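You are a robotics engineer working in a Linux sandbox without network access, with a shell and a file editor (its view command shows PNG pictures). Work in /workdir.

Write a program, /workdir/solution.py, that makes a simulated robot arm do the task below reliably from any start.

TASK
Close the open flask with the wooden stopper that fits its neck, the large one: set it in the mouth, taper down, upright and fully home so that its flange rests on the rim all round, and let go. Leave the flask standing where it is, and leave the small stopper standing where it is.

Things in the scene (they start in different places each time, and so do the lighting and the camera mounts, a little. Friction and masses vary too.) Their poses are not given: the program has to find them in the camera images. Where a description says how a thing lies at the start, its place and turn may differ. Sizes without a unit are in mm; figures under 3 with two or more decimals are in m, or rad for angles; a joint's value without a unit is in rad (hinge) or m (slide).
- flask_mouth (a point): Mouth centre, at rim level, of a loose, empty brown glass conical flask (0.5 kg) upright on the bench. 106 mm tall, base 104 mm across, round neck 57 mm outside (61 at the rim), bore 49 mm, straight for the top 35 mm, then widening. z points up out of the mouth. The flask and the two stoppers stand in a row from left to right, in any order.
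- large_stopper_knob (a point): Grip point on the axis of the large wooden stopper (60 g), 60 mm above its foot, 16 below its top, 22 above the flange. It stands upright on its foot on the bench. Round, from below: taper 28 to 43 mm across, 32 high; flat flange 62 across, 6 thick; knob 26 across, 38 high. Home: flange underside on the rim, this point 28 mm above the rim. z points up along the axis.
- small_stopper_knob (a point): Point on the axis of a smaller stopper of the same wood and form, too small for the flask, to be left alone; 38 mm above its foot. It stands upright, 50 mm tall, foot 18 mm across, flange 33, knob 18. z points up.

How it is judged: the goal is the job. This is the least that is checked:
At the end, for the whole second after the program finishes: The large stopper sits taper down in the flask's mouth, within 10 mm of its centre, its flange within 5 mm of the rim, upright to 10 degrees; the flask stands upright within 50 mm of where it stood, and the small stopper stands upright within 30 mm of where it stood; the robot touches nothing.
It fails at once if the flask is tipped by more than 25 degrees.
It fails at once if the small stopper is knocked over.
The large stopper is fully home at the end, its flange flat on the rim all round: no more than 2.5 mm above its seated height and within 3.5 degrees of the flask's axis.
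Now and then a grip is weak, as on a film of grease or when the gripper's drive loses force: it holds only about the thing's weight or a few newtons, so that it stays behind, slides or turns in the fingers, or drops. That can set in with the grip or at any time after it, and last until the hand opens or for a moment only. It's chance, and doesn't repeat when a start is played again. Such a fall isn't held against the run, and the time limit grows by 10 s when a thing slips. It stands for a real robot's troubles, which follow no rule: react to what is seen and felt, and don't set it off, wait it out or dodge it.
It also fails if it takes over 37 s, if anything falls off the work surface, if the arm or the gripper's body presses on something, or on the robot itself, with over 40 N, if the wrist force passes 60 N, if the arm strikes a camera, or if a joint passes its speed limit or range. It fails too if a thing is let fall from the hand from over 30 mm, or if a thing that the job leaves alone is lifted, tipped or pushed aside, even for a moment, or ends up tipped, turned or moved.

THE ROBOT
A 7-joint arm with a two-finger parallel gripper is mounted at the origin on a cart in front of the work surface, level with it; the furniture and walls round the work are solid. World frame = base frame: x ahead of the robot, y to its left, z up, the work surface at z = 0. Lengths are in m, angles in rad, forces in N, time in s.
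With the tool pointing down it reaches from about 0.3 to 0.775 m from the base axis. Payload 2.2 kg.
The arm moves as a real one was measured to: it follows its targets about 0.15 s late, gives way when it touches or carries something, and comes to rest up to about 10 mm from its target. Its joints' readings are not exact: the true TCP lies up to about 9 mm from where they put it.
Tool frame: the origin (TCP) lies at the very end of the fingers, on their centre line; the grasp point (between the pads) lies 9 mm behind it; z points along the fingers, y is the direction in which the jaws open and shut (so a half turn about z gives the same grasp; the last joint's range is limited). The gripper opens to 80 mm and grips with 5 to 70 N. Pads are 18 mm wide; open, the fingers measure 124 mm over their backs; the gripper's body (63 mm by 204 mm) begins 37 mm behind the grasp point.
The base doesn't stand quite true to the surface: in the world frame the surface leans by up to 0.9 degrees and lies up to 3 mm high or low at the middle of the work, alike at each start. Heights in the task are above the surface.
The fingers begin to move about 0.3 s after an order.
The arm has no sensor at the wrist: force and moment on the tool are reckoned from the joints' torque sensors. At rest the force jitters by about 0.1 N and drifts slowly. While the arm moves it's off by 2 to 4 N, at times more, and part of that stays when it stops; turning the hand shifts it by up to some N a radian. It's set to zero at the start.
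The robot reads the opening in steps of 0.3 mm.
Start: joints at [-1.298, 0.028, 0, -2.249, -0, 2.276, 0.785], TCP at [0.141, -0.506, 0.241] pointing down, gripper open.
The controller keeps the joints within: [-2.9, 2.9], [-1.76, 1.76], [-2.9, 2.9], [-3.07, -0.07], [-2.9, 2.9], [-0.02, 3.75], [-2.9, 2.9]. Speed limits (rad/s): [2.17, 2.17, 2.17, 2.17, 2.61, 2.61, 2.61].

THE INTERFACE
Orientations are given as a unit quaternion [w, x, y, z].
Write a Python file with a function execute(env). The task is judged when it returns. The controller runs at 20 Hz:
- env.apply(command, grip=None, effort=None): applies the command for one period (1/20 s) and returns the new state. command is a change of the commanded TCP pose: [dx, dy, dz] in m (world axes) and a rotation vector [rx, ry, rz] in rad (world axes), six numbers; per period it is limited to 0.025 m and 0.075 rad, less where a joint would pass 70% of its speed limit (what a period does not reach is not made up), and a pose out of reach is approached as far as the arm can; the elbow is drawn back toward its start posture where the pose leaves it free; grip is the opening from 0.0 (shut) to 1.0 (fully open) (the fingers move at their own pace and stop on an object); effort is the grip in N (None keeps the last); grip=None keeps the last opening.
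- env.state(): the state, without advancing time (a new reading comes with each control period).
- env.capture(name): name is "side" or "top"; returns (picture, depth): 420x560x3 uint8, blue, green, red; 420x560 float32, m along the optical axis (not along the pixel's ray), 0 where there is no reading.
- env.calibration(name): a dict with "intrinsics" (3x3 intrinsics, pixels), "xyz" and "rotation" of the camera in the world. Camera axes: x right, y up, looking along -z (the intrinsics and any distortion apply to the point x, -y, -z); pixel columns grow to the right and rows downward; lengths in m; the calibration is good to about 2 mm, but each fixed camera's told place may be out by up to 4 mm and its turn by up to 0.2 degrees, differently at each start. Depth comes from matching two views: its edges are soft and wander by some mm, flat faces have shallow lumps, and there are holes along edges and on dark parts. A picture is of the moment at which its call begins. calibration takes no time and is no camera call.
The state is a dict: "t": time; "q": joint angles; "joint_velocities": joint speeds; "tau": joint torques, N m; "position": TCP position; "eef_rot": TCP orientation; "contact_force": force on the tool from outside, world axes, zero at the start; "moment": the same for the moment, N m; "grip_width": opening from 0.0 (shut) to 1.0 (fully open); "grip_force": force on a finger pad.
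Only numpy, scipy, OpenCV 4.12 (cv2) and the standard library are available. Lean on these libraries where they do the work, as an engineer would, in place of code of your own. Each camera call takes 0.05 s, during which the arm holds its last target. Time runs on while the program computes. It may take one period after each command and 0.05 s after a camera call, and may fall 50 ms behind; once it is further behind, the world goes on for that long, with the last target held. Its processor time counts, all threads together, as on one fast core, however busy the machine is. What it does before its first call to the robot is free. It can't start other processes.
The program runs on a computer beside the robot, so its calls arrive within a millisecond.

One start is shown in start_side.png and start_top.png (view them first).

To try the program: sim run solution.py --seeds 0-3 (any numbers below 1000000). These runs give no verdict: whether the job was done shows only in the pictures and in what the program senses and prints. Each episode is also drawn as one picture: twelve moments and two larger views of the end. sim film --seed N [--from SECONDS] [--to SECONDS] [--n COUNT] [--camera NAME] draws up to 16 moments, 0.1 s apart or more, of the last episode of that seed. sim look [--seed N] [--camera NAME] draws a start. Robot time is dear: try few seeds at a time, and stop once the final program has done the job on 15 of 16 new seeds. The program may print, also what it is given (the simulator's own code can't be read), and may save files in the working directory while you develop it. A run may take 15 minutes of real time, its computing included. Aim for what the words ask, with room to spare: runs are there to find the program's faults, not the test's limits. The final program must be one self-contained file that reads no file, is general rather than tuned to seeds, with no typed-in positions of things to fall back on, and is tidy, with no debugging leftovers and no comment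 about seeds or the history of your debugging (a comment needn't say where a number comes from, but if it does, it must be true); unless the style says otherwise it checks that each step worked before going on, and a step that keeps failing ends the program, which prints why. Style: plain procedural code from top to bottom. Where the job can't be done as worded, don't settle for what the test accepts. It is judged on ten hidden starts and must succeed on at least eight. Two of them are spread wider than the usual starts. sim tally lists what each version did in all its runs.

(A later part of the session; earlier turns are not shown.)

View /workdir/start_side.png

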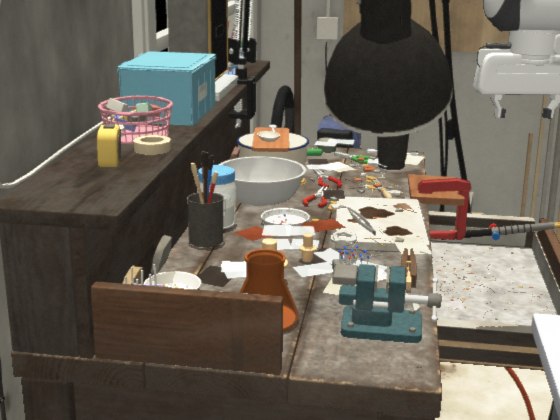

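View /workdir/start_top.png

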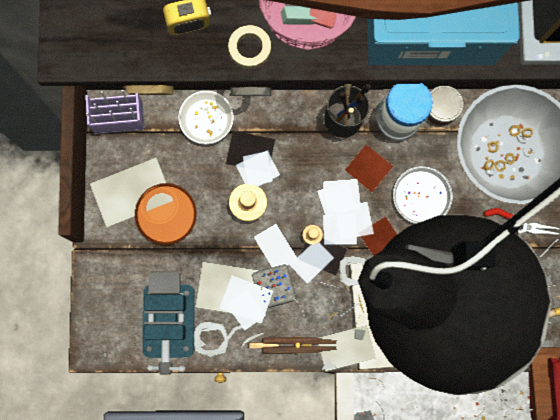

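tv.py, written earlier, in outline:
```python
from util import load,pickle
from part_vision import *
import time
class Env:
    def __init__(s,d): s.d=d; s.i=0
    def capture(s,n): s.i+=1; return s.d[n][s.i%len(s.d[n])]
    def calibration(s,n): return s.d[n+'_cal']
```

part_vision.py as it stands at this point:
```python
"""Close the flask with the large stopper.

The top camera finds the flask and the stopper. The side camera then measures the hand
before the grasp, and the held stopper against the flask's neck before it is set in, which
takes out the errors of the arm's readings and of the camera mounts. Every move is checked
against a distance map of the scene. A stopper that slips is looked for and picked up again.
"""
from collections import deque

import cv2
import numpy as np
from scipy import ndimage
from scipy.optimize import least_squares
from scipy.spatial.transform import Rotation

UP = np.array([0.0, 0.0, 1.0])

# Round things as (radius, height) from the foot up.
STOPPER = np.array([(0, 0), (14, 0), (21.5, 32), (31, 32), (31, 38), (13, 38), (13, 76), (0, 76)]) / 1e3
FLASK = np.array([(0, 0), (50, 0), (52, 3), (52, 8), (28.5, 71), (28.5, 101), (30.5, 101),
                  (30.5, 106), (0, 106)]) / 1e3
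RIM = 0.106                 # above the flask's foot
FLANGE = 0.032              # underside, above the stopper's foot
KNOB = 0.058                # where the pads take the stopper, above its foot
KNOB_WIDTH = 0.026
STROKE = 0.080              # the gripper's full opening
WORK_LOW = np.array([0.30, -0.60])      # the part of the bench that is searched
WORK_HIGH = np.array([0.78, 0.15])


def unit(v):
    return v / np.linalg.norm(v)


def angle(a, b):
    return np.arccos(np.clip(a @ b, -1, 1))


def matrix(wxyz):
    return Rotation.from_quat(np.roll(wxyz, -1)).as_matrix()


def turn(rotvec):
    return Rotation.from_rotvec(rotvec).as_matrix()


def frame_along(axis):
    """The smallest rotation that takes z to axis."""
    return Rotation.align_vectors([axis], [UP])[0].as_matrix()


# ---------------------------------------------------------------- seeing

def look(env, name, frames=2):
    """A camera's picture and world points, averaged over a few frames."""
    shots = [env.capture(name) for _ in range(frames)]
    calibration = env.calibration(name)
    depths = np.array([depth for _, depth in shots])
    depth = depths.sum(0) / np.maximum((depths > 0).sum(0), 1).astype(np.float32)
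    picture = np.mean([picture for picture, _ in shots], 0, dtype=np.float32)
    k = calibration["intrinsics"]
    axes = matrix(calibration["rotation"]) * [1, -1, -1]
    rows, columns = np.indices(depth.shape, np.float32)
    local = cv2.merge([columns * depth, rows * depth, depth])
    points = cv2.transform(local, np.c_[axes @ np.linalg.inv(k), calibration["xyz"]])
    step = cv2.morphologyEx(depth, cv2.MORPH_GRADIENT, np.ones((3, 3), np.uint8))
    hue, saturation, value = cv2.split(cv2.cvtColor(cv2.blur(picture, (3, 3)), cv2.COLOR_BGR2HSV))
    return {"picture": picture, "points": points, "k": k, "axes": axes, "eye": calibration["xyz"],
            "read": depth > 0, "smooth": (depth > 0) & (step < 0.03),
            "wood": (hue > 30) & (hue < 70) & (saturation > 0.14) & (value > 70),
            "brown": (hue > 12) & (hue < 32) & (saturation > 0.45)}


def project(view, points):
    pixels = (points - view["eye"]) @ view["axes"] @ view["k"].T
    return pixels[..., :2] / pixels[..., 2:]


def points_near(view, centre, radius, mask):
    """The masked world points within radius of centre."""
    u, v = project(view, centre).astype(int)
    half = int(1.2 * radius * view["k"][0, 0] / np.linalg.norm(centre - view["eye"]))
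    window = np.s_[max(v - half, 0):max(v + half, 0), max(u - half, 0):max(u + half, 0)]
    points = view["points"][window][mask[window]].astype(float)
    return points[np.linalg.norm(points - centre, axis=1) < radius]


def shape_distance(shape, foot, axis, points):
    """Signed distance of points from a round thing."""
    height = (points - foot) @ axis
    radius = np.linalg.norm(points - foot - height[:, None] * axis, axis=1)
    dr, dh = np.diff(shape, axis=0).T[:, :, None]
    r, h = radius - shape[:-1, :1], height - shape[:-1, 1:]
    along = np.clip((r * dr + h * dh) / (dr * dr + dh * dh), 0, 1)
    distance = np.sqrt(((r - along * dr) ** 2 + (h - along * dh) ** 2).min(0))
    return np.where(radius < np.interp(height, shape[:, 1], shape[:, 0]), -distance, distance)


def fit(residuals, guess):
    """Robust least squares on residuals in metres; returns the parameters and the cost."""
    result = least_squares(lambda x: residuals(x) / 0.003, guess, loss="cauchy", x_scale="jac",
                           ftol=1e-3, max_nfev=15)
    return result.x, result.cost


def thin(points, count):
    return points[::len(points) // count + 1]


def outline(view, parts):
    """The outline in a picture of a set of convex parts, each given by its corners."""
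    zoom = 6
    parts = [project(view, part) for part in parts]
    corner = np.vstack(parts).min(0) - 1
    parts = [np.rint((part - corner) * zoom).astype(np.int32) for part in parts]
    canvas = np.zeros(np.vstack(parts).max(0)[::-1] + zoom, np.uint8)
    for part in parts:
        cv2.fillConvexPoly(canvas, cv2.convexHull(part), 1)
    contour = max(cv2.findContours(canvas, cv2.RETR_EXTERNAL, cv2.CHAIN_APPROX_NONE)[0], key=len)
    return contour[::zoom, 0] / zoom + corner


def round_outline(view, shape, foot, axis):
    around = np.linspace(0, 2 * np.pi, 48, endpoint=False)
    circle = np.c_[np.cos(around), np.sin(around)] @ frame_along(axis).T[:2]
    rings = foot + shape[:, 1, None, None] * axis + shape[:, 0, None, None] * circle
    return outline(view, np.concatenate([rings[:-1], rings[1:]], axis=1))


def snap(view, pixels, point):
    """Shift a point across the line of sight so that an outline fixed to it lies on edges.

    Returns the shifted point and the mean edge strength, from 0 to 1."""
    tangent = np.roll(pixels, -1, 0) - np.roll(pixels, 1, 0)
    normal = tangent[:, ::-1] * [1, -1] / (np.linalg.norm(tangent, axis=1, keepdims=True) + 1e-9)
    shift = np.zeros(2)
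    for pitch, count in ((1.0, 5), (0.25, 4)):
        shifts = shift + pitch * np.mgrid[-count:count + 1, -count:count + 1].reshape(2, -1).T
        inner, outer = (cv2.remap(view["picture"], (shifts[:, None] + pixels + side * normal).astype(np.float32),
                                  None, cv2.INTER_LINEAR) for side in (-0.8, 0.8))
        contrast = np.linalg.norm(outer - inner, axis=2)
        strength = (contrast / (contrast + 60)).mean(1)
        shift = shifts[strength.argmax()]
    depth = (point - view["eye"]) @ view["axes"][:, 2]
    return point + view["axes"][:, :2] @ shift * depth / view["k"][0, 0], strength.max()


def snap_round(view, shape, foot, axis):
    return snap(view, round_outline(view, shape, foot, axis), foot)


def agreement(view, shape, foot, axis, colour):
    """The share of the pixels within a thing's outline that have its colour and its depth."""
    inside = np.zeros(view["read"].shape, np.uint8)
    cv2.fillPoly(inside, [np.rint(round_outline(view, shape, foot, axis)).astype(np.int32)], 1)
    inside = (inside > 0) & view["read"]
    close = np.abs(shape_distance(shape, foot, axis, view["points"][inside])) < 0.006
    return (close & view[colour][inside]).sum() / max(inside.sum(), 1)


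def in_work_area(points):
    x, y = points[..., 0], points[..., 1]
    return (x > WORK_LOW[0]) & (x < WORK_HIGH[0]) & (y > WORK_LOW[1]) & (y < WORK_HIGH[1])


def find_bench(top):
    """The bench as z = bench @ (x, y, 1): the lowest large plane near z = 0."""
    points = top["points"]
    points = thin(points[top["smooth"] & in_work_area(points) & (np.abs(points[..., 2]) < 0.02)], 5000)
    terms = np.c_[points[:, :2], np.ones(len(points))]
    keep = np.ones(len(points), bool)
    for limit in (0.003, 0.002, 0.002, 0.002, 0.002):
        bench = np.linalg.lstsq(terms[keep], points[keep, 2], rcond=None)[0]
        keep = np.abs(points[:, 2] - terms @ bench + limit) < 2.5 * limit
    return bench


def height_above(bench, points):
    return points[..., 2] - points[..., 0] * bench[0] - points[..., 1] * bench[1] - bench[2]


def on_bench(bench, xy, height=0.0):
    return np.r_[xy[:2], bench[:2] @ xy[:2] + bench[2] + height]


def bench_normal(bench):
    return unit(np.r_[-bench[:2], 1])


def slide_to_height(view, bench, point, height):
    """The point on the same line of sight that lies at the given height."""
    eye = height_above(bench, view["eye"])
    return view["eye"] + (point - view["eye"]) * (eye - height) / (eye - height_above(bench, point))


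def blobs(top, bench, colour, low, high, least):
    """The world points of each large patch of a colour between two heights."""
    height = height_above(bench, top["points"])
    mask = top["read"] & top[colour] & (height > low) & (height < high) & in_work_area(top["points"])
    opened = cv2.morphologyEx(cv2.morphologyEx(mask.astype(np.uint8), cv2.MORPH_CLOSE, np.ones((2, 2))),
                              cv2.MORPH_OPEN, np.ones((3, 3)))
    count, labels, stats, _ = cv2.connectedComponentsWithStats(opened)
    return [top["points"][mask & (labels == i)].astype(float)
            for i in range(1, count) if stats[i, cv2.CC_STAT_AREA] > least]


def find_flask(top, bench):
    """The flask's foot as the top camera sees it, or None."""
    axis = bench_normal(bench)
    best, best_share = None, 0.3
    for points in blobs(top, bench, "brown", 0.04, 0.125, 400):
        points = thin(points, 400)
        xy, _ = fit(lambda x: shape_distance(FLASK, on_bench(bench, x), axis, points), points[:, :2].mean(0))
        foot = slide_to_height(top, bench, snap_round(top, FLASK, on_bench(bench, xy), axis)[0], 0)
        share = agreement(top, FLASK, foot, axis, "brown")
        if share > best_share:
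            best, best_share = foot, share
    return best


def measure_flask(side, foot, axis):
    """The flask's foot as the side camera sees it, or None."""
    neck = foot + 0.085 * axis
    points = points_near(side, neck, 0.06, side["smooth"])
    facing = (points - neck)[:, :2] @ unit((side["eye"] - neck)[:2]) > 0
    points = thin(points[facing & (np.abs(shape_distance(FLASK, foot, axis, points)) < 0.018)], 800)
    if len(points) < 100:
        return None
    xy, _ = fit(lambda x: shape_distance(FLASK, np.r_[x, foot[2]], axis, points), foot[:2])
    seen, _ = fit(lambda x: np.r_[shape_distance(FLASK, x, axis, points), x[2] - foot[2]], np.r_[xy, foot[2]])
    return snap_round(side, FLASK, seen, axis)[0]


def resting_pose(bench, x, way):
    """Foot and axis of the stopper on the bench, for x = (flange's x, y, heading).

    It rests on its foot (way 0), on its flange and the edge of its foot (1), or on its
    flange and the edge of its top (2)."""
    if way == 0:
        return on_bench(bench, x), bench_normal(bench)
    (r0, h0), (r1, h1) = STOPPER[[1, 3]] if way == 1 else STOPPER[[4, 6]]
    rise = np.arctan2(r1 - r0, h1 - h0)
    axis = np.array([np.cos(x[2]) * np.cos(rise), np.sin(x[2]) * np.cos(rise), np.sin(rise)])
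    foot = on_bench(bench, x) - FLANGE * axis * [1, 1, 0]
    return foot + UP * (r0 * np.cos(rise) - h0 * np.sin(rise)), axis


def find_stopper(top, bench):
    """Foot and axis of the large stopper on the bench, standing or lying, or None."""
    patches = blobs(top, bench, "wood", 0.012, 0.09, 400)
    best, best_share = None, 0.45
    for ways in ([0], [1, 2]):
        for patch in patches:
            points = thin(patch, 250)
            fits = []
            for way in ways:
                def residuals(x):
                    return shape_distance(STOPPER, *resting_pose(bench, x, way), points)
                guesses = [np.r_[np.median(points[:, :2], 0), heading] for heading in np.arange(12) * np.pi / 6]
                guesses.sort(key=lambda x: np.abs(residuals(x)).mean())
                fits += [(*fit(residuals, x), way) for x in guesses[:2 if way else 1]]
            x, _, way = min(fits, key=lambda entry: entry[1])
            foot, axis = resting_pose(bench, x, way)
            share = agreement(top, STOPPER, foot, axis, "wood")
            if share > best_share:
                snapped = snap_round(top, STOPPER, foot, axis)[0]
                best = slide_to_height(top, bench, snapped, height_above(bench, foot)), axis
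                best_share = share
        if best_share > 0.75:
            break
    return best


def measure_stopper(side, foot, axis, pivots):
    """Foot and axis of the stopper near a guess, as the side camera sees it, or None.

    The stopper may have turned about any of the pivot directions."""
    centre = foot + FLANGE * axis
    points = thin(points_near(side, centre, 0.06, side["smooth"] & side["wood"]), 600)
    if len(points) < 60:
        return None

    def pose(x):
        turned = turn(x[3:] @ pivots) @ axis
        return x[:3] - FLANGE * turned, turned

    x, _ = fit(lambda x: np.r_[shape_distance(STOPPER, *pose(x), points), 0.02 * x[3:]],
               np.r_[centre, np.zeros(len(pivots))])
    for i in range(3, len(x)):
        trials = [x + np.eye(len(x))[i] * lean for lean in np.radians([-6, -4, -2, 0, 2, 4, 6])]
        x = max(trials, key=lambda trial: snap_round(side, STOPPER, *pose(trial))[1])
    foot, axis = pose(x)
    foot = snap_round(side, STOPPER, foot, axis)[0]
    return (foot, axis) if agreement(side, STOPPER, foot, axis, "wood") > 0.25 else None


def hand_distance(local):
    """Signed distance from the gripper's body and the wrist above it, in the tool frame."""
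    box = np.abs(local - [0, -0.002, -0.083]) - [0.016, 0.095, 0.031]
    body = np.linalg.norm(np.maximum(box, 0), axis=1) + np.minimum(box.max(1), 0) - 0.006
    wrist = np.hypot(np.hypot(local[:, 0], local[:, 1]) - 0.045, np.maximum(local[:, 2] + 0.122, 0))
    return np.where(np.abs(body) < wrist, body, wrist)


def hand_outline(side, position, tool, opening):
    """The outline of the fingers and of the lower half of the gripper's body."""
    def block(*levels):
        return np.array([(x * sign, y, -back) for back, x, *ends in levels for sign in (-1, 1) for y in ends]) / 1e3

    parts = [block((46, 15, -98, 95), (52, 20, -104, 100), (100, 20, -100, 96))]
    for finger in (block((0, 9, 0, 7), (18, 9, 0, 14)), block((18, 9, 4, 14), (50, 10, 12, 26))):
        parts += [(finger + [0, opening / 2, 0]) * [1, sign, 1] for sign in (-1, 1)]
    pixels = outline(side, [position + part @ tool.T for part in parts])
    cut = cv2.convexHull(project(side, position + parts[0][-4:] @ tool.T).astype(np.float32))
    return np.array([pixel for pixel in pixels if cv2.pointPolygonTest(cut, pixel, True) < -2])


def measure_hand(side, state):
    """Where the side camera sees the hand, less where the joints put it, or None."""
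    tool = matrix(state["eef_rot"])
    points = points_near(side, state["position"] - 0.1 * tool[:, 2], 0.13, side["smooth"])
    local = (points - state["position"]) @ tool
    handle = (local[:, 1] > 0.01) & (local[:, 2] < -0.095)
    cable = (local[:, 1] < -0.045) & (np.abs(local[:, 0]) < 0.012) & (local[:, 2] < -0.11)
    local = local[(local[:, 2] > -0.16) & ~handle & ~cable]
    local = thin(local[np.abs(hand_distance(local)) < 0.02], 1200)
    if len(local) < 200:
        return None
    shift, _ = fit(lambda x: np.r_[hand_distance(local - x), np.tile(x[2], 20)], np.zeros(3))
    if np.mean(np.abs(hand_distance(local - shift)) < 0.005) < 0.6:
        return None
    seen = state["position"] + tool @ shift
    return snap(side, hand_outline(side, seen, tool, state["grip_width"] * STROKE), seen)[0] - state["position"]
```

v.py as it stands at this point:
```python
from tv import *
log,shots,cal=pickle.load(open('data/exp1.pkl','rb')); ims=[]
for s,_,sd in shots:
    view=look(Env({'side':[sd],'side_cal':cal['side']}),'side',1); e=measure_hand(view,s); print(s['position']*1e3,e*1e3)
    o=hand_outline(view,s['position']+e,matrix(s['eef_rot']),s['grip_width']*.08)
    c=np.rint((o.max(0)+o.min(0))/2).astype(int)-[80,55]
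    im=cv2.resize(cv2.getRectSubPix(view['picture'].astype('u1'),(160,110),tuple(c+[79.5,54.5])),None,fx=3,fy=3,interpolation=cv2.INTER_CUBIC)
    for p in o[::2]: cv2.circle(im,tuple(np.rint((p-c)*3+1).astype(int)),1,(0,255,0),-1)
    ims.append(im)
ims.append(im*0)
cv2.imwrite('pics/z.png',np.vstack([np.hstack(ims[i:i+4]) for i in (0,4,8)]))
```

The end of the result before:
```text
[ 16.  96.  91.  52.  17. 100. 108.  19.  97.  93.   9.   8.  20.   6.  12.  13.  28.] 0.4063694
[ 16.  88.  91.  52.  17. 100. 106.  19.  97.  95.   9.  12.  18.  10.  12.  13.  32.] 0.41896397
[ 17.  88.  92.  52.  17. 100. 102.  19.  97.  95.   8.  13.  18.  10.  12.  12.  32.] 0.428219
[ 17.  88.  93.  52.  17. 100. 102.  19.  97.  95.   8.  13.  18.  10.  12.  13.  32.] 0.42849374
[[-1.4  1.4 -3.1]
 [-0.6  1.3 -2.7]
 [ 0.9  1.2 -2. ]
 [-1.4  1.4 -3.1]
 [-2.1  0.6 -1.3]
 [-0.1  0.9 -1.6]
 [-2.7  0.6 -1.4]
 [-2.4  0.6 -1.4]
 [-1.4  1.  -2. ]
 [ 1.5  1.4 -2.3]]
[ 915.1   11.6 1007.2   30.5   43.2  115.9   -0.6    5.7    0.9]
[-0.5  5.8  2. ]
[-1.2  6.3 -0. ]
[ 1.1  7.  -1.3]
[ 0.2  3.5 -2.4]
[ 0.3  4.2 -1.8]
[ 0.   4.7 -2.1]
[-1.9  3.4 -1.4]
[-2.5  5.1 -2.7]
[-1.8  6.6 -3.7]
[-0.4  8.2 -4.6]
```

```bash
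cd /workdir; python3 - <<'E'
s=open('part_vision.py').read()
s=s.replace("block((46, 15, -98, 95), (52, 20, -104, 100), (100, 20, -100, 96))","block((46, 15, -90, 90), (52, 17, -101, 101), (100, 19, -96, 96))")
s=s.replace("block((0, 9, 0, 7), (18, 9, 0, 14)), block((18, 9, 4, 14), (50, 10, 12, 26))","block((0, 9, 0, 12), (18, 9, 0, 18)), block((18, 9, 9, 18), (50, 11, 13, 30))")
s=s.replace("""    box = np.abs(local - [0, -0.002, -0.083]) - [0.016, 0.095, 0.031]
""","""    box = np.abs(local - [0, 0, -0.083]) - [0.012, 0.092, 0.031]
    box[:, 1] -= 0.11 * (local[:, 2] + 0.083)
""").replace("local[:, 1]) - 0.045,","local[:, 1]) - 0.0435,")
s=s.replace("from collections import deque\n\n","")
open('part_vision.py','w').write(s)
E
cat > part_motion.py <<'E'

# ---------------------------------------------------------------- planning
# A pose is (x, y, z, yaw, tilt): the grasp point, the hand's turn about the vertical, and
# its lean about the jaws' axis, which stays level.

LINKS = [(0, 0.333, 0), (0, 0, -np.pi / 2), (0, 0.316, np.pi / 2), (0.0825, 0, np.pi / 2),
         (-0.0825, 0.384, -np.pi / 2), (0, 0, np.pi / 2), (0.088, 0, np.pi / 2), (0, 0.219, 0)]  # a, d, alpha
JOINT_LOW = np.array([-2.9, -1.76, -2.9, -3.07, -2.9, -0.02, -2.9])
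JOINT_HIGH = np.array([2.9, 1.76, 2.9, -0.07, 2.9, 3.75, 2.9])
PAD = 0.009                 # from the grasp point to the TCP

# Balls that cover the arm: link, centre in the link's frame, radius. Link 7 is the tool.
BALLS = np.array(
    [(2, 0, 0, -60, 62), (2, 82, 45, 0, 65), (3, 0, 0, 45, 65), (3, -82, 85, 0, 62), (4, 0, 0, -240, 60),
     (4, 0, 15, -200, 56), (4, 0, 50, -160, 45), (4, 0, 80, -110, 35), (4, 0, 85, -55, 40), (4, 0, 85, 0, 52),
     (4, 0, 40, 0, 52), (5, 0, 0, 0, 56), (5, 45, 10, 0, 52), (5, 88, 40, 0, 52), (5, 88, -10, 0, 50),
     (7, 0, 0, -185, 47), (7, 0, 0, -145, 48), (7, 0, 60, -135, 34), (7, 0, -80, -118, 24)]
    + [(7, 0, y, z, 24) for y in (-82, -50, -17, 17, 50, 82) for z in (-66, -98)]
    + [(7, 0, sign * y, z, r) for sign in (-1, 1) for y, z, r in ((37, -9, 11), (46, -30, 14))]) / [1, 1e3, 1e3, 1e3, 1e3]

GRID_LOW = np.array([0.15, -0.72, 0.0])
GRID_PITCH = 0.01
GRID_SHAPE = (75, 100, 72)
TRAVEL = RIM + 0.032 + KNOB     # the foot clears the rim even if the knob slides to the pads' end
BACK = 0.35                     # the drawn-in arm's reach, short of the bench's clutter
STAGE = np.array([BACK * np.cos(-0.2), BACK * np.sin(-0.2), 0.25, -0.2, 0.0])   # out of the cameras' way
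YAWS = np.radians(np.arange(-105, 91, 15))
MARGIN = 0.008


def tool_frames(poses):
    return Rotation.from_euler("ZY", poses[..., 3:]).as_matrix() * [1, -1, -1]


def pose_of(state):
    tool = matrix(state["eef_rot"])
    yaw = np.arctan2(tool[0, 1], -tool[1, 1])
    return np.r_[state["position"] - PAD * tool[:, 2], yaw, lean_of(-tool[:, 2], yaw)]


def lean_of(axis, yaw):
    return np.arctan2(axis[0] * np.cos(yaw) + axis[1] * np.sin(yaw), axis[2])


def at_height(poses, z):
    poses = np.array(poses)
    poses[..., 2] = z
    return poses


def link_frames(q):
    """The frames of the links and of the tool, for rows of joint angles."""
    angles = np.c_[q, np.full(len(q), -np.pi / 4)]
    frames = np.zeros((len(q), 8, 4, 4))
    frame = np.eye(4)
    for i, (a, d, alpha) in enumerate(LINKS):
        fixed = np.array([[1, 0, 0, a], [0, np.cos(alpha), -np.sin(alpha), -d * np.sin(alpha)],
                          [0, np.sin(alpha), np.cos(alpha), d * np.cos(alpha)], [0, 0, 0, 1]])
        c, s = np.cos(angles[:, i, None]), np.sin(angles[:, i, None])
        joint = np.tile(fixed, (len(q), 1, 1))
        joint[:, :, 0] = c * fixed[:, 0] + s * fixed[:, 1]
        joint[:, :, 1] = c * fixed[:, 1] - s * fixed[:, 0]
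        frames[:, i] = frame = frame @ joint
    return frames


def joints_for(poses):
    """Joint angles for rows of poses with the elbow upright, and which poses are in reach."""
    tools = tool_frames(poses)
    tips = poses[:, :3] + PAD * tools[:, :, 2]
    q = np.tile([0, 0.2, 0, -2.1, 0, 2.2, np.pi / 4], (len(poses), 1))
    q[:, 0] = np.arctan2(poses[:, 1], poses[:, 0])
    q[:, 6] += q[:, 0] - poses[:, 3]
    elbow = np.diag([0, 0, 2e-3, 0, 1e-4, 0, 0])
    for _ in range(9):
        frames = link_frames(q)
        axes, tip = frames[:, :7, :3, 2], frames[:, 7:, :3, 3]
        jacobian = np.concatenate([np.cross(axes, tip - frames[:, :7, :3, 3]), 0.3 * axes], axis=2)
        twist = Rotation.from_matrix(tools @ frames[:, 7, :3, :3].transpose(0, 2, 1)).as_rotvec()
        error = np.c_[tips - tip[:, 0], 0.3 * twist]
        change = np.linalg.solve(jacobian @ jacobian.transpose(0, 2, 1) + elbow + 5e-4 * np.eye(7),
                                 jacobian @ error[..., None] - (q @ elbow)[..., None])[..., 0]
        q += change * 0.6 / np.maximum(np.abs(change).max(1, keepdims=True), 0.6)
    within = ((q > JOINT_LOW + 0.12) & (q < JOINT_HIGH - 0.12)).all(1)
    return q, within & (np.linalg.norm(error, axis=1) < 0.01)


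def ball_centres(q):
    frames = link_frames(q)[:, BALLS[:, 0].astype(int)]
    return np.einsum("nbij,bj->nbi", frames[..., :3, :3], BALLS[:, 1:4]) + frames[..., :3, 3]


def distance_map(views, bench, flask, stopper, q):
    """A grid of distances to all that stands on or over the bench, but the arm and the stopper."""
    clouds = []
    for view in views:
        height = height_above(bench, view["points"])
        clouds.append(view["points"][view["smooth"] & ((height > 0.048) | view["wood"] & (height > 0.03))])
    cells = np.rint((np.vstack(clouds) - GRID_LOW) / GRID_PITCH).astype(int)
    cells = cells[((cells >= 0) & (cells < GRID_SHAPE)).all(1)]
    full = np.zeros(GRID_SHAPE, bool)
    full[tuple(cells.T)] = True
    cells = np.argwhere(full)
    points = GRID_LOW + GRID_PITCH * cells
    arm = (cdist(points, ball_centres(q[None])[0]) - BALLS[:, 4]).min(1) < 0.04
    full[tuple(cells[arm | (shape_distance(STOPPER, *stopper, points) < 0.02)].T)] = False
    low = np.rint((flask - [0.06, 0.06, 0] - GRID_LOW) / GRID_PITCH).astype(int)
    cells = np.argwhere(np.ones((13, 13, 13))) + np.maximum(low, 0)
    full[tuple(cells[shape_distance(FLASK, flask, UP, GRID_LOW + GRID_PITCH * cells) < 0].T)] = True
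    return ndimage.distance_transform_edt(~full, GRID_PITCH)


def crowding(scene, poses):
    """A cost for the arm's nearness to things at each pose; infinite if it can't be there."""
    q, reached = joints_for(poses)
    centres = ball_centres(q)
    cells = np.moveaxis((centres - GRID_LOW) / GRID_PITCH, -1, 0)
    gaps = np.minimum(ndimage.map_coordinates(scene["distances"], cells, order=1, cval=1.0),
                      height_above(scene["bench"], centres) + MARGIN) - BALLS[:, 4]
    cost = ((np.maximum(0.035 - gaps, 0) / 0.015) ** 2).sum(1)
    return np.where(reached & (gaps.min(1) > MARGIN), cost, np.inf)


def line(start, end, count=8):
    return np.linspace(start, end, count)


def column_cost(scene, poses):
    """The crowding at each pose and on the way straight up from it to travelling height."""
    columns = line(poses, at_height(poses, scene["travel"]), 3)
    return crowding(scene, columns.reshape(-1, 5)).reshape(3, -1).max(0)


def grasp_options(scene, foot, axis, slants):
    """Poses that take the knob at the given angles to its axis, those angles, and their costs."""
    if angle(axis, UP) < 0.05:
        yaws = YAWS
    else:
        yaws = np.arctan2(axis[1], axis[0]) + np.array([-np.pi, 0, np.pi])
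        yaws = yaws[(yaws >= YAWS[0]) & (yaws <= YAWS[-1])]
    yaw, slant = (grid.ravel() for grid in np.meshgrid(yaws, slants))
    poses = np.c_[np.tile(foot + KNOB * axis, (len(yaw), 1)), yaw, lean_of(axis, yaw) + slant]
    return poses, slant, column_cost(scene, poses) + 0.5 * np.abs(yaw) + 3 * poses[:, 4] ** 2 + 1.5 * np.abs(slant)


def best_transfer(scene, picks, places, costs):
    """The cheapest pair of a pick and a place whose ways between are clear too, or None."""
    costs = costs + 0.4 * np.abs(picks[:, None, 3] - places[None, :, 3])
    best, best_cost = None, np.inf
    for index in np.argsort(costs, axis=None)[:12]:
        i, j = np.unravel_index(index, costs.shape)
        if costs[i, j] >= best_cost:
            break
        over_pick, over_place = at_height([picks[i], places[j]], scene["travel"])
        ways = np.vstack([line(STAGE, over_pick), line(over_pick, over_place)])
        cost = max(costs[i, j], crowding(scene, ways).max())
        if cost < best_cost:
            best, best_cost = (picks[i], places[j]), cost
    return best


def plan_closing(scene, foot, axis):
    """A pose to take the stopper and one to set it in the flask, or None."""
    widest = 36 if angle(axis, UP) < 0.5 else 84
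    slants = np.radians(np.arange(-widest, widest + 1, 12))
    picks, pick_slants, pick_costs = grasp_options(scene, foot, axis, slants)
    slants = np.unique(pick_slants[np.isfinite(pick_costs)])
    if len(slants) == 0:
        return None
    places, place_slants, place_costs = grasp_options(scene, seat(scene), UP, slants)
    same = pick_slants[:, None] == place_slants
    return best_transfer(scene, picks, places, np.where(same, pick_costs[:, None] + place_costs, np.inf))


def seat(scene):
    """Where the stopper's foot is when it is home."""
    return scene["flask"] + (RIM - FLANGE) * bench_normal(scene["bench"])


# ---------------------------------------------------------------- moving

PERIOD = 0.05
LAG = 3                     # periods by which the arm follows its target
OPEN = 0.060 / STROKE
EFFORT = 30.0


class StepFailed(Exception):
    """A step went wrong in a way that a new attempt can mend."""


class Stuck(Exception):
    """The job can't be carried on."""


def wait(env, periods, **gripper):
    for _ in range(periods):
        state = env.apply(np.zeros(6), **gripper)
    return state


def difference(pose, position, tool):
    """The command that takes a TCP position and tool frame to a pose."""
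    goal = tool_frames(pose)
    return np.r_[pose[:3] + PAD * goal[:, 2] - position, Rotation.from_matrix(goal @ tool.T).as_rotvec()]


def pose_error(pose, state):
    return difference(pose, state["position"], matrix(state["eef_rot"]))


def holds_knob(state):
    return abs(state["grip_width"] * STROKE - KNOB_WIDTH) < 0.005


def follow(env, path, gain, holding, force_limit):
    """Run along a path of one pose a period. Returns False if it met more than force_limit.

    With a gain, the error that friction leaves is fed back along the way."""
    rest = env.state()["contact_force"]
    path = np.vstack([path, [path[-1]] * LAG])
    tools = tool_frames(path)
    for i in range(1, len(path)):
        command = difference(path[i], path[i - 1, :3] + PAD * tools[i - 1, :, 2], tools[i - 1])
        state = env.apply(command + gain * pose_error(path[max(i - 1 - LAG, 0)], env.state()))
        if holding and not holds_knob(state):
            raise StepFailed("the stopper slipped out of the fingers")
        if np.linalg.norm(state["contact_force"] - rest) > force_limit:
            return False
    return True


def move(env, *waypoints, speed=0.28, gain=0.0, holding=False):
    """Move smoothly through the waypoints, within the controller's speed limits."""
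    start = pose_of(env.state())
    corners = [start, *waypoints]
    knots = np.vstack([start] + [line(a, b)[1:] for a, b in zip(corners, corners[1:])])
    steps = np.diff(knots, axis=0)
    times = np.r_[0, np.cumsum(np.max([np.linalg.norm(steps[:, :3], axis=1) / speed,
                                       np.linalg.norm(steps[:, 3:], axis=1) / 0.8,
                                       np.abs(np.diff(joints_for(knots)[0], axis=0)).max(1) / 0.85], 0) + 1e-6)]
    count = int(np.hypot(times[-1], 0.4) / PERIOD) + 1
    eased = times[-1] * (1 - np.cos(np.linspace(0, np.pi, count + 1))) / 2
    path = np.column_stack([np.interp(eased, times, column) for column in knots.T])
    if not follow(env, path, gain, holding, 18.0):
        back = pose_of(env.state())
        follow(env, line(back, back + 0.03 * (start - back) / np.linalg.norm(start - back), 5), 0.0, False, np.inf)
        raise (Stuck if holding else StepFailed)("the arm ran into something")


def settle(env, pose, holding=False, tolerance=0.0008):
    """Work off the error that the arm comes to rest with."""
    for _ in range(24):
        error = pose_error(pose, env.state())
        if np.linalg.norm(error[:3]) < tolerance and np.linalg.norm(error[3:]) < 15 * tolerance:
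            break
        if not holds_knob(env.apply(0.2 * error)) and holding:
            raise StepFailed("the stopper slipped out of the fingers")
    if np.linalg.norm(pose_error(pose, env.state())[:3]) > 0.006:
        raise (Stuck if holding else StepFailed)("the arm does not reach its target")


def raised(pose, height):
    return pose + [0, 0, height, 0, 0]


def shifted(pose, offset):
    return pose + np.r_[offset, 0, 0]


# ---------------------------------------------------------------- the job

def survey(env):
    """Find the bench, the flask, the obstacles and the stopper, in the side camera's terms."""
    for _ in range(3):
        top, side = look(env, "top"), look(env, "side")
        bench = find_bench(top)
        from_top = find_flask(top, bench)
        stopper = find_stopper(top, bench)
        flask = None if from_top is None else measure_flask(side, from_top, bench_normal(bench))
        if flask is not None and stopper is not None:
            scene = {"bench": bench, "flask": flask, "top_to_side": flask - from_top, "travel": from_top[2] + TRAVEL,
                     "distances": distance_map([top, side], bench, from_top, stopper, env.state()["q"])}
            return scene, (stopper[0] + scene["top_to_side"], stopper[1])
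    raise Stuck("the flask or the large stopper was not found")


def draw_in(env, scene):
    """From the start, draw the arm in and swing it round to face the work."""
    start = pose_of(env.state())
    bearings = np.linspace(np.arctan2(start[1], start[0]) + 0.15, STAGE[3], 4)
    arc = [np.r_[BACK * np.cos(b), BACK * np.sin(b), STAGE[2], b, 0] for b in bearings]
    if np.isinf(crowding(scene, np.array(arc))).any():
        raise Stuck("the way to the bench is blocked")
    move(env, *arc)


def pick_up(env, scene, pick):
    """Take the knob and lift it. Returns the hand's offset as the side camera sees it."""
    move(env, at_height(pick, scene["travel"]))
    wait(env, 3)
    offset = measure_hand(look(env, "side"), env.state())
    if offset is None or np.linalg.norm(offset) > 0.025:
        raise StepFailed("the hand was not seen")
    pick = shifted(pick, -offset)
    move(env, raised(pick, 0.04))
    settle(env, raised(pick, 0.04), tolerance=0.002)
    move(env, pick, speed=0.07, gain=0.15)
    settle(env, pick)
    for period in range(40):
        state = wait(env, 1, grip=0.0, effort=EFFORT)
        if period > 6 and state["grip_force"] > 0.8 * EFFORT:
            break
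    state = wait(env, 2)
    if not holds_knob(state) or state["grip_force"] < 0.5 * EFFORT:
        raise StepFailed("no firm grip on the knob")
    move(env, at_height(pick, scene["travel"] - offset[2]), speed=0.18, holding=True)
    return offset


def home_pose(env, scene, foot, axis):
    """Measure the held stopper, expected near foot and axis; returns the pose that has it home."""
    for _ in range(3):
        side = look(env, "side")
        state = env.state()
        if not holds_knob(state):
            raise StepFailed("the stopper slipped out of the fingers")
        pose = pose_of(state)
        jaws = -matrix(state["eef_rot"])[:, 1]
        seen = measure_stopper(side, foot, axis, jaws[None])
        if seen is not None:
            lean = lean_of(seen[1], pose[3]) - lean_of(bench_normal(scene["bench"]), pose[3])
            righting = -lean if abs(lean) > np.radians(3) else 0.0
            return pose, seen, righting
    raise Stuck("the held stopper was not seen")
E
cat > v.py <<'E'
from tv import load,pickle,Env
exec(open('part_vision.py').read()+'\nfrom scipy.spatial.distance import cdist\n'+open('part_motion.py').read())
import time
np.set_printoptions(suppress=True,linewidth=200,precision=3)
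log,shots,cal=pickle.load(open('data/exp1.pkl','rb')); ims=[]
for s,tp,sd in shots[1:]:
    c=ball_centres(s['q'][None])[0]; o=[]
    for n,im in(('top',tp),('side',sd)):
        v=look(Env({n:[im],n+'_cal':cal[n]}),n,1); P=v['points'][v['smooth']]; P=P[(P[:,2]>.13)&(P[:,0]>.2)&(P[:,0]<.68)&(P[:,1]>-.31)&(P[:,1]<.2)&(P[:,2]<.62)]
        D=cdist(P,c)-BALLS[:,4]; d=D.min(1); o.append((np.percentile(d,[5,50,95,99])*1e3).round(0))
    q,ok=joints_for(pose_of(s)[None]); print(o,ok,(q[0]-s['q']).round(2),(np.linalg.norm(ball_centres(q)[0]-c,axis=1)[[0,4,7,9,11]]*1e3).round())
for i in range(8):
    env=Env(load(i)); env.state=lambda:env.d['state']; t=time.process_time()
    scene,st=survey(env); t1=time.process_time(); p=plan_closing(scene,*st); t2=time.process_time()
    print(i,p,column_cost(scene,np.array(p)),np.diff([t,t1,t2]))
E
OMP_NUM_THREADS=1 python3 v.py
```

```text
[array([-17.,  -5.,   3.,   7.]), array([-6., -0.,  5.,  7.])] [ True] [ 0.21 -0.   -0.21 -0.    0.04  0.   -0.03] [9. 9. 7. 4. 4.]
[array([-17.,  -5.,   3.,   8.]), array([-5.,  0.,  5.,  8.])] [ True] [ 0.16  0.   -0.17  0.01  0.05 -0.01 -0.04] [7. 7. 6. 6. 3.]
[array([-17.,  -5.,   4.,   8.]), array([-6.,  1.,  7.,  9.])] [ True] [ 0.16 -0.01 -0.15 -0.01  0.04  0.01 -0.03] [6. 7. 4. 3. 5.]
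[array([-17.,  -5.,   2.,   5.]), array([-11.,  -2.,   5.,   8.])] [ True] [-0.41 -0.    0.39  0.01 -0.12 -0.02  0.09] [10. 13. 14. 12.  9.]
[array([-15.,  -5.,   2.,   4.]), array([-10.,  -1.,   6.,   8.])] [ True] [-0.32 -0.    0.32  0.   -0.04 -0.02  0.02] [8. 8. 6. 3. 3.]
[array([-14.,  -6.,   1.,   4.]), array([-11.,  -1.,   7.,  10.])] [ True] [-0.29 -0.02  0.29  0.01 -0.16 -0.03  0.11] [26. 26. 22. 15. 10.]
[array([-13.,  -5.,   1.,   4.]), array([-11.,  -1.,   6.,   8.])] [ True] [-0.15 -0.    0.15  0.   -0.04 -0.01  0.03] [8. 8. 6. 4. 2.]
[array([-16.,  -5.,   2.,   7.]), array([-8.,  0.,  7., 10.])] [ True] [-0.03  0.04  0.04  0.1  -0.08 -0.18  0.06] [11. 15. 16. 21. 27.]
[array([-16.,  -5.,   3.,   7.]), array([-7., -1.,  5.,  7.])] [ True] [ 0.14 -0.03 -0.11 -0.05 -0.13  0.09  0.12] [14. 21. 32. 35. 23.]
[array([-15.,  -5.,   3.,   7.]), array([-7., -0.,  7.,  9.])] [ True] [ 0.06 -0.04 -0.03 -0.09 -0.12  0.15  0.1 ] [13. 18. 32. 38. 27.]
0 (array([ 0.619, -0.295,  0.054,  0.   , -0.   ]), array([ 0.575, -0.073,  0.129,  0.   ,  0.   ])) [0.    5.052] [0.349 0.065]
1 (array([ 0.627, -0.194,  0.059,  0.262, -0.003]), array([ 0.586, -0.338,  0.132,  0.   ,  0.   ])) [0.058 1.789] [0.377 0.119]
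2 (array([ 0.653, -0.008,  0.055,  0.785, -0.424]), array([ 0.624, -0.222,  0.128,  0.785, -0.419])) [2.358 2.399] [0.27  0.059]
3 (array([ 0.491, -0.259,  0.063,  0.524, -0.001]), array([ 0.622, -0.246,  0.138,  0.   ,  0.   ])) [0.    2.487] [0.279 0.067]
4 (array([ 0.616, -0.071,  0.055,  0.   ,  0.003]), array([ 0.551, -0.285,  0.128,  0.262,  0.   ])) [0.    2.347] [0.264 0.065]
5 (array([ 0.521, -0.257,  0.059,  0.262,  0.001]), array([ 0.594, -0.12 ,  0.134,  1.571,  0.   ])) [0.    2.402] [0.338 0.07 ]
6 (array([ 0.546, -0.373,  0.062,  0.524,  0.418]), array([ 0.566, -0.06 ,  0.137,  0.   ,  0.419])) [0.014 2.812] [0.294 0.093]
7 (array([ 0.608, -0.356,  0.059, -0.262, -0.001]), array([ 0.59 , -0.193,  0.133, -0.262,  0.   ])) [0.128 3.018] [0.31  0.064]
```

```bash
cd /workdir; python3 - <<'E'
v=open('part_vision.py').read(); m=open('part_motion.py').read()
v=v.replace("from scipy.spatial.transform","from scipy.spatial.distance import cdist\nfrom scipy.spatial.transform")
v=v.replace('''def look(env, name, frames=2):
    """A camera's picture and world points, averaged over a few frames."""
    shots = [env.capture(name) for _ in range(frames)]
    calibration = env.calibration(name)
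''','''def look(env, name, correction=0.0):
    """A camera's picture and world points, averaged over two frames.

    The correction is added to the camera's told place."""
    shots = [env.capture(name) for _ in range(2)]
    calibration = env.calibration(name)
    eye = calibration["xyz"] + correction
''').replace('np.linalg.inv(k), calibration["xyz"]]','np.linalg.inv(k), eye]').replace('"eye": calibration["xyz"]','"eye": eye')
m=m.replace('''    full[tuple(cells[arm | (shape_distance(STOPPER, *stopper, points) < 0.02)].T)] = False
''','''    blur = (shape_distance(FLASK, flask, UP, points) < 0.04) & (height_above(bench, points) > 0.06)
    full[tuple(cells[arm | blur | (shape_distance(STOPPER, *stopper, points) < 0.02)].T)] = False
''')
m=m[:m.index('def survey(')]+'''def survey(env):
    """Find the bench, the flask, the obstacles and the stopper.

    The flask also gives the correction that makes the side camera agree with the top one."""
    for _ in range(3):
        top = look(env, "top")
        bench = find_bench(top)
        flask, stopper = find_flask(top, bench), find_stopper(top, bench)
        if flask is None or stopper is None:
            continue
        seen = measure_flask(look(env, "side"), flask, bench_normal(bench))
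        if seen is not None:
            views = top, look(env, "side", flask - seen)
            return {"bench": bench, "flask": flask, "correction": flask - seen, "travel": flask[2] + TRAVEL,
                    "distances": distance_map(views, bench, flask, stopper, env.state()["q"])}, stopper
    raise Stuck("the flask or the large stopper was not found")


def look_from_side(env, scene):
    return look(env, "side", scene["correction"])


def draw_in(env, scene):
    """From the start, draw the arm in and swing it round to face the work."""
    start = pose_of(env.state())
    bearings = np.linspace(np.arctan2(start[1], start[0]) + 0.15, STAGE[3], 4)
    arc = [np.r_[BACK * np.cos(b), BACK * np.sin(b), STAGE[2], b, 0] for b in bearings]
    if np.isinf(crowding(scene, np.array(arc))).any():
        raise Stuck("the way to the bench is blocked")
    move(env, *arc)


def pick_up(env, scene, pick):
    """Take the knob and lift it. Returns where the hand is seen, less where the joints put it."""
    move(env, at_height(pick, scene["travel"]))
    wait(env, 3)
    offset = measure_hand(look_from_side(env, scene), env.state())
    if offset is None or np.linalg.norm(offset) > 0.03:
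        raise StepFailed("the hand was not seen")
    pick = shifted(pick, -offset)
    move(env, raised(pick, 0.04))
    settle(env, raised(pick, 0.04), tolerance=0.002)
    move(env, pick, speed=0.07, gain=0.15)
    settle(env, pick)
    for period in range(30):
        if wait(env, 1, grip=0.0, effort=EFFORT)["grip_force"] > 0.8 * EFFORT:
            break
    state = wait(env, 2)
    if not holds_knob(state) or state["grip_force"] < 0.5 * EFFORT:
        raise StepFailed("no firm grip on the knob")
    move(env, at_height(pick, scene["travel"] - offset[2]), speed=0.18, holding=True)
    return offset


def home_pose(env, scene, offset):
    """Measure the held stopper against the flask; returns the pose that has it home."""
    normal = bench_normal(scene["bench"])
    for _ in range(3):
        side = look_from_side(env, scene)
        pose = pose_of(wait(env, 1))
        if not holds_knob(env.state()):
            raise StepFailed("the stopper slipped out of the fingers")
        grasp, pivot = pose[:3] + offset, -tool_frames(pose)[:, 1]
        seen = measure_stopper(side, grasp - KNOB * normal, normal, pivot[None])
        if seen is not None:
            foot, axis = seen
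            lean = lean_of(axis, pose[3]) - lean_of(normal, pose[3])
            righting = -lean if abs(lean) > np.radians(3) else 0.0
            hang = turn(righting * pivot) @ (foot + FLANGE * axis - grasp)
            return np.r_[scene["flask"] + RIM * normal - hang - offset, pose[3], pose[4] + righting]
    raise Stuck("the held stopper was not seen")


def line_up(env, scene, offset):
    """Bring the stopper's foot to just above the mouth, upright and centred."""
    home = home_pose(env, scene, offset)
    for _ in range(3):
        above = raised(home, FLANGE + 0.008)
        if np.isinf(crowding(scene, shifted(above, offset)[None])[0]):
            raise Stuck("there is no room to hold the stopper upright")
        move(env, above, speed=0.08, gain=0.15, holding=True)
        settle(env, above, holding=True)
        home = home_pose(env, scene, offset)
        error = home - pose_of(env.state())
        if np.linalg.norm(error[:2]) < 0.002 and abs(error[4]) < np.radians(5):
            break
    return home


def set_in(env, scene, place, offset):
    """Carry the stopper to the flask and lower it until its flange lies on the rim."""
    move(env, shifted(at_height(place, scene["travel"]), -offset), speed=0.22, holding=True)
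    wait(env, 2)
    for _ in range(3):
        home = line_up(env, scene, offset)
        start = pose_of(env.state())
        near = raised(home, 0.006)
        if follow(env, line(start, near, 18), 0.15, True, 6.0):
            follow(env, line(near, raised(home, -0.005), 16), 0.1, True, 3.5)
        gap = pose_of(env.state())[2] - home_pose(env, scene, offset)[2]
        if gap < 0.003:
            return
        print(f"the flange stopped {gap * 1e3:.0f} mm above the rim; lifting it to try again")
        move(env, raised(pose_of(env.state()), FLANGE + 0.008 - gap), speed=0.08, holding=True)
    raise Stuck("the stopper does not go home")


def let_go(env, scene):
    """Open the hand and lift it clear."""
    for _ in range(25):
        if wait(env, 1, grip=OPEN)["grip_width"] > 0.9 * OPEN:
            break
    else:
        raise Stuck("the hand does not open")
    move(env, at_height(pose_of(env.state()), scene["travel"]), speed=0.15)


def stopper_in_mouth(env, scene):
    """Foot and axis of the stopper if it is in the flask's mouth, else None."""
    side = look_from_side(env, scene)
    normal = bench_normal(scene["bench"])
    flask = measure_flask(side, scene["flask"], normal)
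    if flask is None:
        raise Stuck("the flask is no longer seen")
    if np.linalg.norm(flask - scene["flask"]) > 0.003:
        scene["flask"] = flask
    return measure_stopper(side, seat(scene), normal, np.eye(3)[:2])


def is_home(scene, foot, axis):
    normal = bench_normal(scene["bench"])
    error = foot + FLANGE * axis - scene["flask"] - RIM * normal
    return np.linalg.norm(error[:2]) < 0.007 and error[2] < 0.003 and angle(axis, normal) < np.radians(6)


def stopper_on_bench(env, scene):
    """Draw the arm back and find the stopper, once it lies still."""
    move(env, STAGE)
    last = None
    for _ in range(8):
        stopper = find_stopper(look(env, "top"), scene["bench"])
        if stopper is not None and last is not None and np.linalg.norm(stopper[0] - last[0]) < 0.003:
            return stopper
        last = stopper
    raise Stuck("the stopper was not found at rest on the bench")


def close_flask(env):
    scene, stopper = survey(env)
    wait(env, 1, grip=OPEN)
    draw_in(env, scene)
    for _ in range(4):
        plan = plan_closing(scene, *stopper)
        if plan is None:
            raise Stuck("there is no room to take the stopper where it is")
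        try:
            offset = pick_up(env, scene, plan[0])
            set_in(env, scene, plan[1], offset)
        except StepFailed as failure:
            print(f"{failure}; looking for the stopper")
        let_go(env, scene)
        stopper = stopper_in_mouth(env, scene)
        if stopper is None:
            stopper = stopper_on_bench(env, scene)
        elif is_home(scene, *stopper):
            return
    raise Stuck("the stopper is not home after four attempts")


def execute(env):
    try:
        close_flask(env)
        print("the stopper is home")
    except (Stuck, StepFailed) as failure:
        print(f"stopped: {failure}")
'''
open('solution.py','w').write(v+m)
E
cat > harness.py <<'E'

# ---- development harness
import pickle, os
np.set_printoptions(suppress=True,linewidth=200,precision=1)
_log=[]; _views=[]; _E=[None]
class _Env:
    def __init__(s,e): s.e=e
    def state(s): return s.e.state()
    def calibration(s,n): return s.e.calibration(n)
    def capture(s,n):
        r=s.e.capture(n); _views.append((s.e.state(),n,r)); return r
    def apply(s,c,grip=None,effort=None):
        r=s.e.apply(c,grip,effort); _log.append((np.array(c),grip,r)); return r
def _trace(name,fmt):
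    f=globals()[name]
    def g(*a,**k):
        r=f(*a,**k); print(f"{_E[0].state()['t']:5.1f} {name}",fmt(r,a) if r is not None else None); return r
    globals()[name]=g
_ps=lambda p:(str(p[:3]*1e3)+str(np.degrees(p[3:])))
_trace('survey',lambda r,a:f"flask {r[0]['flask']*1e3} stopper {r[1][0]*1e3} corr {r[0]['correction']*1e3}")
_trace('plan_closing',lambda r,a:_ps(r[0])+' '+_ps(r[1])+str(column_cost(a[0],np.array(r))))
_trace('pick_up',lambda r,a:f"offset {r*1e3} w {a[0].state()['grip_width']*80:.1f} f {a[0].state()['grip_force']:.1f}")
def _hp(r,a):
    s=a[0].state(); p=pose_of(s)
    return f"to home {_ps(r-p)} in hand {(a[1]['flask']+(RIM+KNOB-FLANGE)*bench_normal(a[1]['bench'])-r[:3]-a[2])*1e3} F {s['contact_force']}"
_trace('home_pose',_hp)
_trace('measure_flask',lambda r,a:f"{(r-a[1])*1e3}")
_trace('stopper_in_mouth',lambda r,a:f"err {(r[0]+FLANGE*r[1]-seat(a[1])-FLANGE*bench_normal(a[1]['bench']))*1e3} tilt {np.degrees(angle(r[1],bench_normal(a[1]['bench']))):.1f}")
_trace('stopper_on_bench',lambda r,a:f"{r[0]*1e3} axis {r[1]*100}")
_ex=execute
def execute(env):
    _E[0]=env
    try: _ex(_Env(env))
    finally:
        k=int(abs(env.calibration('top')['xyz'][0])*1e7); print('key',k)
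        pickle.dump((_log,_views,{c:env.calibration(c) for c in('top','side')}),open(f'/workdir/data/r{k}.pkl','wb'))
E
cat solution.py harness.py > dev.py; sim run dev.py --seeds 3,6
```

```text
seed 3: ran (16.87 s, 0.22 s of it while the program computed)
  peaks (forces smoothed over 0.04 s; joint_speed as a share of its limit): {'wrist_N': 2.91, 'joint_speed': 0.51}
  printed:
      0.3 measure_flask [-0.3  2.8  2.5]
      0.5 survey flask [ 621.6 -248.     3.4] stopper [ 490.3 -261.3    3.3] corr [ 0.3 -2.8 -2.5]
      2.6 plan_closing [ 490.3 -261.4   61.3][30.  -0.1] [ 621.6 -248.2  135.4][15.  0.][0.  0.6]
      9.1 pick_up offset [0.1 1.3 0.2] w 25.2 f 29.9
     10.3 home_pose to home [  2.7  -5.5 -62.4][0. 0.] in hand [ 0.3  3.1 -0.2] F [-1.7 -1.4 -2.5]
     12.3 home_pose to home [ -0.4  -0.3 -39.7][0. 0.] in hand [-0.3  4.4  1.7] F [-1.3 -0.6 -1.8]
     14.0 home_pose to home [6.2 2.2 0.8][ 0.  -7.2] in hand [-7.   1.8 -0. ] F [-1.7 -0.1  1.4]
     15.5 measure_flask [ 0.5 -1.6  5.3]
     15.5 stopper_in_mouth err [ 0.3 -1.1 -6. ] tilt 0.8
    the stopper is home
    key 3542571
seed 6: ran (19.05 s, 0.2 s of it while the program computed)
  peaks (forces smoothed over 0.04 s; joint_speed as a share of its limit): {'wrist_N': 4.69, 'joint_speed': 0.6}
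  printed:
      0.2 measure_flask [-3.3  5.9  3.7]
      0.4 survey flask [569.2 -66.1   1.1] stopper [ 549.3 -378.2    0.9] corr [ 3.3 -5.9 -3.7]
      2.6 plan_closing [ 549.3 -378.2   58.9][30. 24.] [569.2 -66.1 133.1][ 0. 24.][0. 1.]
      8.4 pick_up offset [ 2.4  7.7 -6.8] w 25.2 f 30.0
     10.3 home_pose to home [  0.9  -1.1 -58.6][0. 0.] in hand [-3.7  1.5 -0.7] F [-3.8 -1.9  1.1]
     11.6 home_pose to home [ -1.3  -1.9 -39.5][0. 0.] in hand [-4.2  3.3 -1.2] F [-4.1 -0.9  0. ]
     13.5 home_pose to home [ -2.6   0.1 -39.1][0. 0.] in hand [-3.   2.9 -1.3] F [-4.4 -1.5  0.6]
     14.3 home_pose to home [  0.1   0.1 -40.3][0. 0.] in hand [-2.8  2.6 -1.3] F [-3.  -0.4 -0.1]
     16.2 home_pose to home [ 0.2 -0.2 -1.1][0. 0.] in hand [-3.   2.9 -0.7] F [-4.4 -0.8  6.1]
     17.7 measure_flask [-0.   1.6  2.2]
     17.7 stopper_in_mouth err [-0.  -2.3  0.1] tilt 1.7
    the stopper is home
    key 3384921
seed 3 drawn, picture: /workdir/pics/film_11_3.png
seed 6 drawn, picture: /workdir/pics/film_11_6.png
2 run
```

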